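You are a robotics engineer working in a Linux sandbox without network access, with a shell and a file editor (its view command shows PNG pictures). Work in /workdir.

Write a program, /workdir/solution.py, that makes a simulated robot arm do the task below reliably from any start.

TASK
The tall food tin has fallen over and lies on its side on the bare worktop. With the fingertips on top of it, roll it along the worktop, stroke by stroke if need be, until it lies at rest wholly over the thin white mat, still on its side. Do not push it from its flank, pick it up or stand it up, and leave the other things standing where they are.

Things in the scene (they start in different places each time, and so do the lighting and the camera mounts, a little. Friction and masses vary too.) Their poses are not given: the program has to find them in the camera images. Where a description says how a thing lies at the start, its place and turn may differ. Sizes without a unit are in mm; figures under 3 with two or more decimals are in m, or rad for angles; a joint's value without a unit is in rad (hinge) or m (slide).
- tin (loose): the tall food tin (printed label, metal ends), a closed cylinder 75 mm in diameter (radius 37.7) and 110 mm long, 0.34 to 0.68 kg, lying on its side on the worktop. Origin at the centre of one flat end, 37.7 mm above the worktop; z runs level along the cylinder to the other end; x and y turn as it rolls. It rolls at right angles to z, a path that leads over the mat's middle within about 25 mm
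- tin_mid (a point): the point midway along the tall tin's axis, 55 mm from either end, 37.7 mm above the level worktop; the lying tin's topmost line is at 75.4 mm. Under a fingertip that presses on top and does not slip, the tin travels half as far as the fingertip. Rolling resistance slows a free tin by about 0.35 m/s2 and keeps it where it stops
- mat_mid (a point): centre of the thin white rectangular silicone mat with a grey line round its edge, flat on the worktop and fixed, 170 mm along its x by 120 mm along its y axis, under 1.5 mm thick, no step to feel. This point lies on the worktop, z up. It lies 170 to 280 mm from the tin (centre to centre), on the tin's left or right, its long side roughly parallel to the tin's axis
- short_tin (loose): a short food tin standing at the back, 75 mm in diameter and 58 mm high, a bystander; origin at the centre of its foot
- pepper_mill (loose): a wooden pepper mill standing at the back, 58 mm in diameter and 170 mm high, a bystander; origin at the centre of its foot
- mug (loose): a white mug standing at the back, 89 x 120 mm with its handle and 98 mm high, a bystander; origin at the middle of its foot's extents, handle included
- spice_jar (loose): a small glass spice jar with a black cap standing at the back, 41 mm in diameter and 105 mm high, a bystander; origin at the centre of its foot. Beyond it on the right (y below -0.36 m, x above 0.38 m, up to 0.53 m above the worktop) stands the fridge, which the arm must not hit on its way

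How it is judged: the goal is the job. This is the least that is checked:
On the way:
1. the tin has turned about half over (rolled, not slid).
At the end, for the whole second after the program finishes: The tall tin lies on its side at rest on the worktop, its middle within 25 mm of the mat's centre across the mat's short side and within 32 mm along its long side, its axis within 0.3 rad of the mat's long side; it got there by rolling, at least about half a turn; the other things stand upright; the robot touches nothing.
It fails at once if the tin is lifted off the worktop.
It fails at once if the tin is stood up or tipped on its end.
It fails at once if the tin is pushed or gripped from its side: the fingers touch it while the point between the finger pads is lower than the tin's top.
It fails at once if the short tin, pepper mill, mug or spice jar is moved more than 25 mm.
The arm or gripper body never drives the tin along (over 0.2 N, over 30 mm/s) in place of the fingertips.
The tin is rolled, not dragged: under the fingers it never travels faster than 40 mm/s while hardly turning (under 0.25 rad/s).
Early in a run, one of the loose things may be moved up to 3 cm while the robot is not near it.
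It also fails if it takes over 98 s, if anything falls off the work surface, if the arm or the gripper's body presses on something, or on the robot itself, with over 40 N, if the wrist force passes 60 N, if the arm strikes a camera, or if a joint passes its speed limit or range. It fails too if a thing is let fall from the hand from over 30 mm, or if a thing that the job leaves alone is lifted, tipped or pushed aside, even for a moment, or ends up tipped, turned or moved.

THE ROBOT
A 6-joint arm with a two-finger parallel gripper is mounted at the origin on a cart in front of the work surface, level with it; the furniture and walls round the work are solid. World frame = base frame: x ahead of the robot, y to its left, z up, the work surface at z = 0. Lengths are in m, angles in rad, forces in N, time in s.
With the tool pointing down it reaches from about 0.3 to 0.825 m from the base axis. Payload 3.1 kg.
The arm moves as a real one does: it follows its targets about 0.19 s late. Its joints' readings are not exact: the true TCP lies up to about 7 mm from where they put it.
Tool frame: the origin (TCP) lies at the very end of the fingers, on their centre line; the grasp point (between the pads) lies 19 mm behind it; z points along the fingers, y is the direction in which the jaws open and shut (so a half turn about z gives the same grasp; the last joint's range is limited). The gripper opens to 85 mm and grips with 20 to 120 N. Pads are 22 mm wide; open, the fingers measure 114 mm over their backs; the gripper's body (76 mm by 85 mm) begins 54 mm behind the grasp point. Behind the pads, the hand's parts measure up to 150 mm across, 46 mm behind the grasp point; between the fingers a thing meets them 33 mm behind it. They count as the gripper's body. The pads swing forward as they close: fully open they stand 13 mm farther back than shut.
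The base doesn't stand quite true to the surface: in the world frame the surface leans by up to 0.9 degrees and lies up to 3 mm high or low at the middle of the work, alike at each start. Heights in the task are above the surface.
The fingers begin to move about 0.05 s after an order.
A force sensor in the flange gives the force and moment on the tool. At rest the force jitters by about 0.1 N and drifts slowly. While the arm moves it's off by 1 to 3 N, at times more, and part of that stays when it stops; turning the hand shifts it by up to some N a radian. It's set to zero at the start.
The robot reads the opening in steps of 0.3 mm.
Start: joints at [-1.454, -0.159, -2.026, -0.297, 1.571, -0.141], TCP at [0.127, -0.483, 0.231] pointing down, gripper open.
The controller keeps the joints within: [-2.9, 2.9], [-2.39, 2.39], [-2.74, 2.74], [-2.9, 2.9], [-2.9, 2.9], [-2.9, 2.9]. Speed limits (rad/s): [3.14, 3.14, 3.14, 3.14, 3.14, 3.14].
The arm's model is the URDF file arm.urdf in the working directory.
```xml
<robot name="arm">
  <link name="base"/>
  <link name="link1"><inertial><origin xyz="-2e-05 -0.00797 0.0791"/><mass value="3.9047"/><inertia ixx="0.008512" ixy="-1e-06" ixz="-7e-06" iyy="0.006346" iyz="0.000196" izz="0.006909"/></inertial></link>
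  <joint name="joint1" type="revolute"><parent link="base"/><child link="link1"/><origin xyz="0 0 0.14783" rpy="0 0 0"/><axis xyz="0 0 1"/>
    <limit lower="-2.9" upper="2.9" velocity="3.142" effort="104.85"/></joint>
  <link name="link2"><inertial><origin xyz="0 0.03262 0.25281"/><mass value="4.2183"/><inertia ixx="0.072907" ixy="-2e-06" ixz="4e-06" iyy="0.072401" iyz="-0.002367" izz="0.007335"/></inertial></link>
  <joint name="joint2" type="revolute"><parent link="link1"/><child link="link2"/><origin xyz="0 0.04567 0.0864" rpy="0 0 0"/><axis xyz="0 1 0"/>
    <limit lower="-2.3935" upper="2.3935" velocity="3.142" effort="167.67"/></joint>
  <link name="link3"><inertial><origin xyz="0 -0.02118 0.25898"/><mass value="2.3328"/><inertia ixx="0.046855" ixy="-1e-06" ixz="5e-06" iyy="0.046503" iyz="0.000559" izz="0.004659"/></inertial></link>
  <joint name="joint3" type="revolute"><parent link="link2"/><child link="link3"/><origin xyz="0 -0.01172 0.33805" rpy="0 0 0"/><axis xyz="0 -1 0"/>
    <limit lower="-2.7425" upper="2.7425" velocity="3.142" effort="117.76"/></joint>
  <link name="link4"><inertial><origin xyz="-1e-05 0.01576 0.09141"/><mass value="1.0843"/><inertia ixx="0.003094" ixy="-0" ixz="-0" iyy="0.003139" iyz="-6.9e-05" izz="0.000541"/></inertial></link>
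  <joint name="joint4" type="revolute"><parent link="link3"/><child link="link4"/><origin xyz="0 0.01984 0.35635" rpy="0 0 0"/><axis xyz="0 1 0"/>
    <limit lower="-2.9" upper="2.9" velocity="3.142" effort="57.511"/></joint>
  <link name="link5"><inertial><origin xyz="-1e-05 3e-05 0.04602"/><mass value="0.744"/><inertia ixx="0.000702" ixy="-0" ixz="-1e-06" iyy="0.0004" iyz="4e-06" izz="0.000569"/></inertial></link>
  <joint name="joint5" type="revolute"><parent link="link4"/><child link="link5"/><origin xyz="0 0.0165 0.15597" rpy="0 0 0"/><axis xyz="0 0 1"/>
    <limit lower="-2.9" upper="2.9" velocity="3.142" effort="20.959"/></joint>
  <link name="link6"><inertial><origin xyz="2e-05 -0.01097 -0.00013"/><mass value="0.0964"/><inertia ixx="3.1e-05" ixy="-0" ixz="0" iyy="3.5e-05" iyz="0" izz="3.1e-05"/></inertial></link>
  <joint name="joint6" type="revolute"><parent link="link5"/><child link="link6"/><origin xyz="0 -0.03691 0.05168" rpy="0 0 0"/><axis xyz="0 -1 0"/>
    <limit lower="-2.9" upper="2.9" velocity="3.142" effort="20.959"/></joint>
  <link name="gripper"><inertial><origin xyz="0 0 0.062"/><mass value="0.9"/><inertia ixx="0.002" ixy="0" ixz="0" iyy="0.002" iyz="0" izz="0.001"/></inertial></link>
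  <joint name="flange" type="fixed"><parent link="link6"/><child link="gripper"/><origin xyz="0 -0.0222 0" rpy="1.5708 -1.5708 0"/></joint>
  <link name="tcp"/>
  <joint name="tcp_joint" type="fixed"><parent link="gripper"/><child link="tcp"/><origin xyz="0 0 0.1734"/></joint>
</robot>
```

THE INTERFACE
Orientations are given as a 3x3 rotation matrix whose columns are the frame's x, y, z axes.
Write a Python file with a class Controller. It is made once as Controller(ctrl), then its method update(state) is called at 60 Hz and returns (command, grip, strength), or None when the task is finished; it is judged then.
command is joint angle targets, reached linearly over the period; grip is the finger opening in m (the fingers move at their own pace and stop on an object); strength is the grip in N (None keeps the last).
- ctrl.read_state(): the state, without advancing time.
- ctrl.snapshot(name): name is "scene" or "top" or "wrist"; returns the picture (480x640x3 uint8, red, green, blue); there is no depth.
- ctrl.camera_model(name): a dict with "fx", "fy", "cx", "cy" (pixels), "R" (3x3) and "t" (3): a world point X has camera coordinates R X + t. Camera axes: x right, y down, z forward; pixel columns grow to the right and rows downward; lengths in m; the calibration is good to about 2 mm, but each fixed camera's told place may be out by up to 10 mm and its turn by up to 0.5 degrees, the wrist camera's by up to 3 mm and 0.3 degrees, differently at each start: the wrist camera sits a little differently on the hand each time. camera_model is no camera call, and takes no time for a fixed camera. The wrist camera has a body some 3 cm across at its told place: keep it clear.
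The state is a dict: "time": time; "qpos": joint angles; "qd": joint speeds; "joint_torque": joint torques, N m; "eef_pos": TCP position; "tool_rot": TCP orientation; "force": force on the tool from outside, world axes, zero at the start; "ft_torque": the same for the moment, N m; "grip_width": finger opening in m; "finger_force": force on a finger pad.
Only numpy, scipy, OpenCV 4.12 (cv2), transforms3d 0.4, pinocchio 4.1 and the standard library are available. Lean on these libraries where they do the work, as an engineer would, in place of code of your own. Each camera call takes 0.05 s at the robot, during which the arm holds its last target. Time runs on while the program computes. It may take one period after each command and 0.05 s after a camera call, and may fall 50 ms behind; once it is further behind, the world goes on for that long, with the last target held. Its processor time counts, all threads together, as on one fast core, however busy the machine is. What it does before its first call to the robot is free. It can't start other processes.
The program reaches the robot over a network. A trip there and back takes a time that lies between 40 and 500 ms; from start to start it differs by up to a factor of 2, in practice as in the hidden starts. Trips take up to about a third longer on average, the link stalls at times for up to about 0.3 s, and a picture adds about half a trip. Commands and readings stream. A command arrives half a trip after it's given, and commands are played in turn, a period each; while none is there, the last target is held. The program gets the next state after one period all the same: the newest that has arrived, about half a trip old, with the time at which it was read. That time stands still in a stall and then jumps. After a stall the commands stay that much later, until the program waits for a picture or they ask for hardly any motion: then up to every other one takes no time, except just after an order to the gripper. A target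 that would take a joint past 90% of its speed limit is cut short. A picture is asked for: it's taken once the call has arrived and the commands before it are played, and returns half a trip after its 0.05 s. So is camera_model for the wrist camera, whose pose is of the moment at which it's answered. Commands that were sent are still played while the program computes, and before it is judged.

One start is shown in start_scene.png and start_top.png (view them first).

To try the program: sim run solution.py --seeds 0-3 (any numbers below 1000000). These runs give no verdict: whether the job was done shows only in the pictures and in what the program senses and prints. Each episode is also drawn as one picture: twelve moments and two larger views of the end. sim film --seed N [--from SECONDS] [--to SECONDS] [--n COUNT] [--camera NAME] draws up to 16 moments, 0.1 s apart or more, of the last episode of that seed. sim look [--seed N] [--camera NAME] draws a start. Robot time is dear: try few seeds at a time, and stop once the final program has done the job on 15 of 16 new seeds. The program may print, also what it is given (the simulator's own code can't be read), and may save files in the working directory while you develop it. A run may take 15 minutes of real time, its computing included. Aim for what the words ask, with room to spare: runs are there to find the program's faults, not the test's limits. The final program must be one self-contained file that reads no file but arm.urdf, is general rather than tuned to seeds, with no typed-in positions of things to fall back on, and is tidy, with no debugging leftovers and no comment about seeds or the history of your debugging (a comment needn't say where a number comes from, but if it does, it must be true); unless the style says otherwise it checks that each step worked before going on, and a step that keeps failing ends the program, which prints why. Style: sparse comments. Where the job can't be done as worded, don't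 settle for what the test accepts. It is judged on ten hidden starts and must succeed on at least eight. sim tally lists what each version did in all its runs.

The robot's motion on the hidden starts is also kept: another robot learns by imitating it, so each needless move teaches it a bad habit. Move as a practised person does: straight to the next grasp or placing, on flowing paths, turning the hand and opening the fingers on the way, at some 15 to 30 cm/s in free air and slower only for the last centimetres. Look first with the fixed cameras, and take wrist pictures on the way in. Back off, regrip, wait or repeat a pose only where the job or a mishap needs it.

View /workdir/start_scene.png

View /workdir/start_top.png

```bash
cd /workdir; ls -la; sim --help; cat arm.urdf | head -5; nproc; python -V
```

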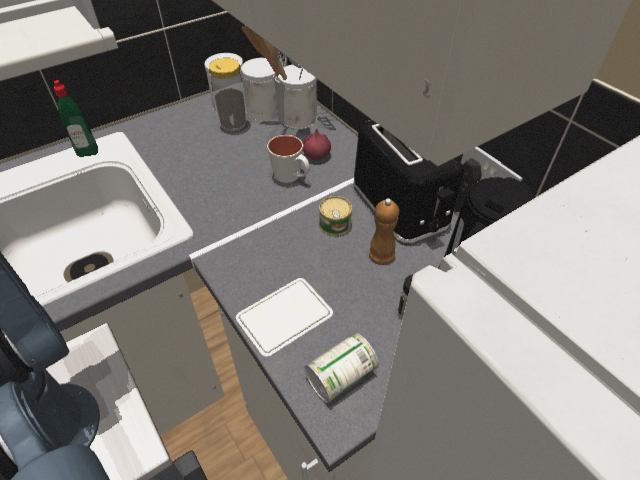

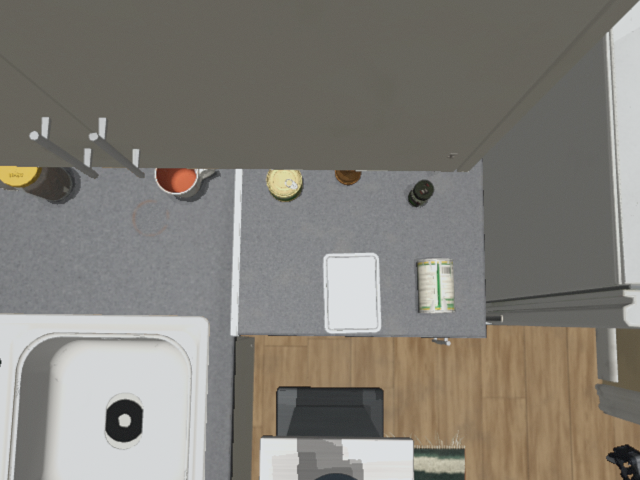

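```text
total 844
drwxr-xr-x  3 agent agent   4096 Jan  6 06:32 .
drwxr-xr-x 23 root  root    4096 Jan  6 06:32 ..
-rw-r--r--  1 agent agent   3044 Jan  1  1970 arm.urdf
drwxr-xr-x  2 agent agent   4096 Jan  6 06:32 pics
-rw-r--r--  1 agent agent 487405 Jan  1  1970 start_scene.png
-rw-r--r--  1 agent agent 357991 Jan  1  1970 start_top.png
usage: sim [-h] {run,look,film,tally} ...

positional arguments:
  {run,look,film,tally}

options:
  -h, --help            show this help message and exit
<robot name="arm">
  <link name="base"/>
  <link name="link1"><inertial><origin xyz="-2e-05 -0.00797 0.0791"/><mass value="3.9047"/><inertia ixx="0.008512" ixy="-1e-06" ixz="-7e-06" iyy="0.006346" iyz="0.000196" izz="0.006909"/></inertial></link>
  <joint name="joint1" type="revolute"><parent link="base"/><child link="link1"/><origin xyz="0 0 0.14783" rpy="0 0 0"/><axis xyz="0 0 1"/>
    <limit lower="-2.9" upper="2.9" velocity="3.142" effort="104.85"/></joint>
4
Python 3.13.15
```

```bash
cd /workdir; for c in run look film tally; do sim $c --help; done; ls pics; for s in 1 2 3 4 5 6; do sim look --seed $s; done; ls pics
```

```text
usage: sim run [-h] [--seeds SEEDS] [--film] program

positional arguments:
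  program

options:
  -h, --help     show this help message and exit
  --seeds SEEDS
  --film
usage: sim look [-h] [--seed SEED] [--camera CAMERA]

options:
  -h, --help       show this help message and exit
  --seed SEED
  --camera CAMERA
usage: sim film [-h] [--seed SEED] [--from START] [--to STOP] [--n N]
                [--camera CAMERA]

options:
  -h, --help       show this help message and exit
  --seed SEED
  --from START
  --to STOP
  --n N
  --camera CAMERA
usage: sim tally [-h] [program]

positional arguments:
  program

options:
  -h, --help  show this help message and exit
picture: /workdir/pics/look_1.png
picture: /workdir/pics/look_2.png
picture: /workdir/pics/look_3.png
picture: /workdir/pics/look_4.png
picture: /workdir/pics/look_5.png
picture: /workdir/pics/look_6.png
look_1.png
look_2.png
look_3.png
look_4.png
look_5.png
look_6.png
```

```bash
cd /workdir; python -c "
import cv2
print(cv2.imread('pics/look_1.png').shape)"
```

View /workdir/pics/look_1.png

```text
(480, 640, 3)
```

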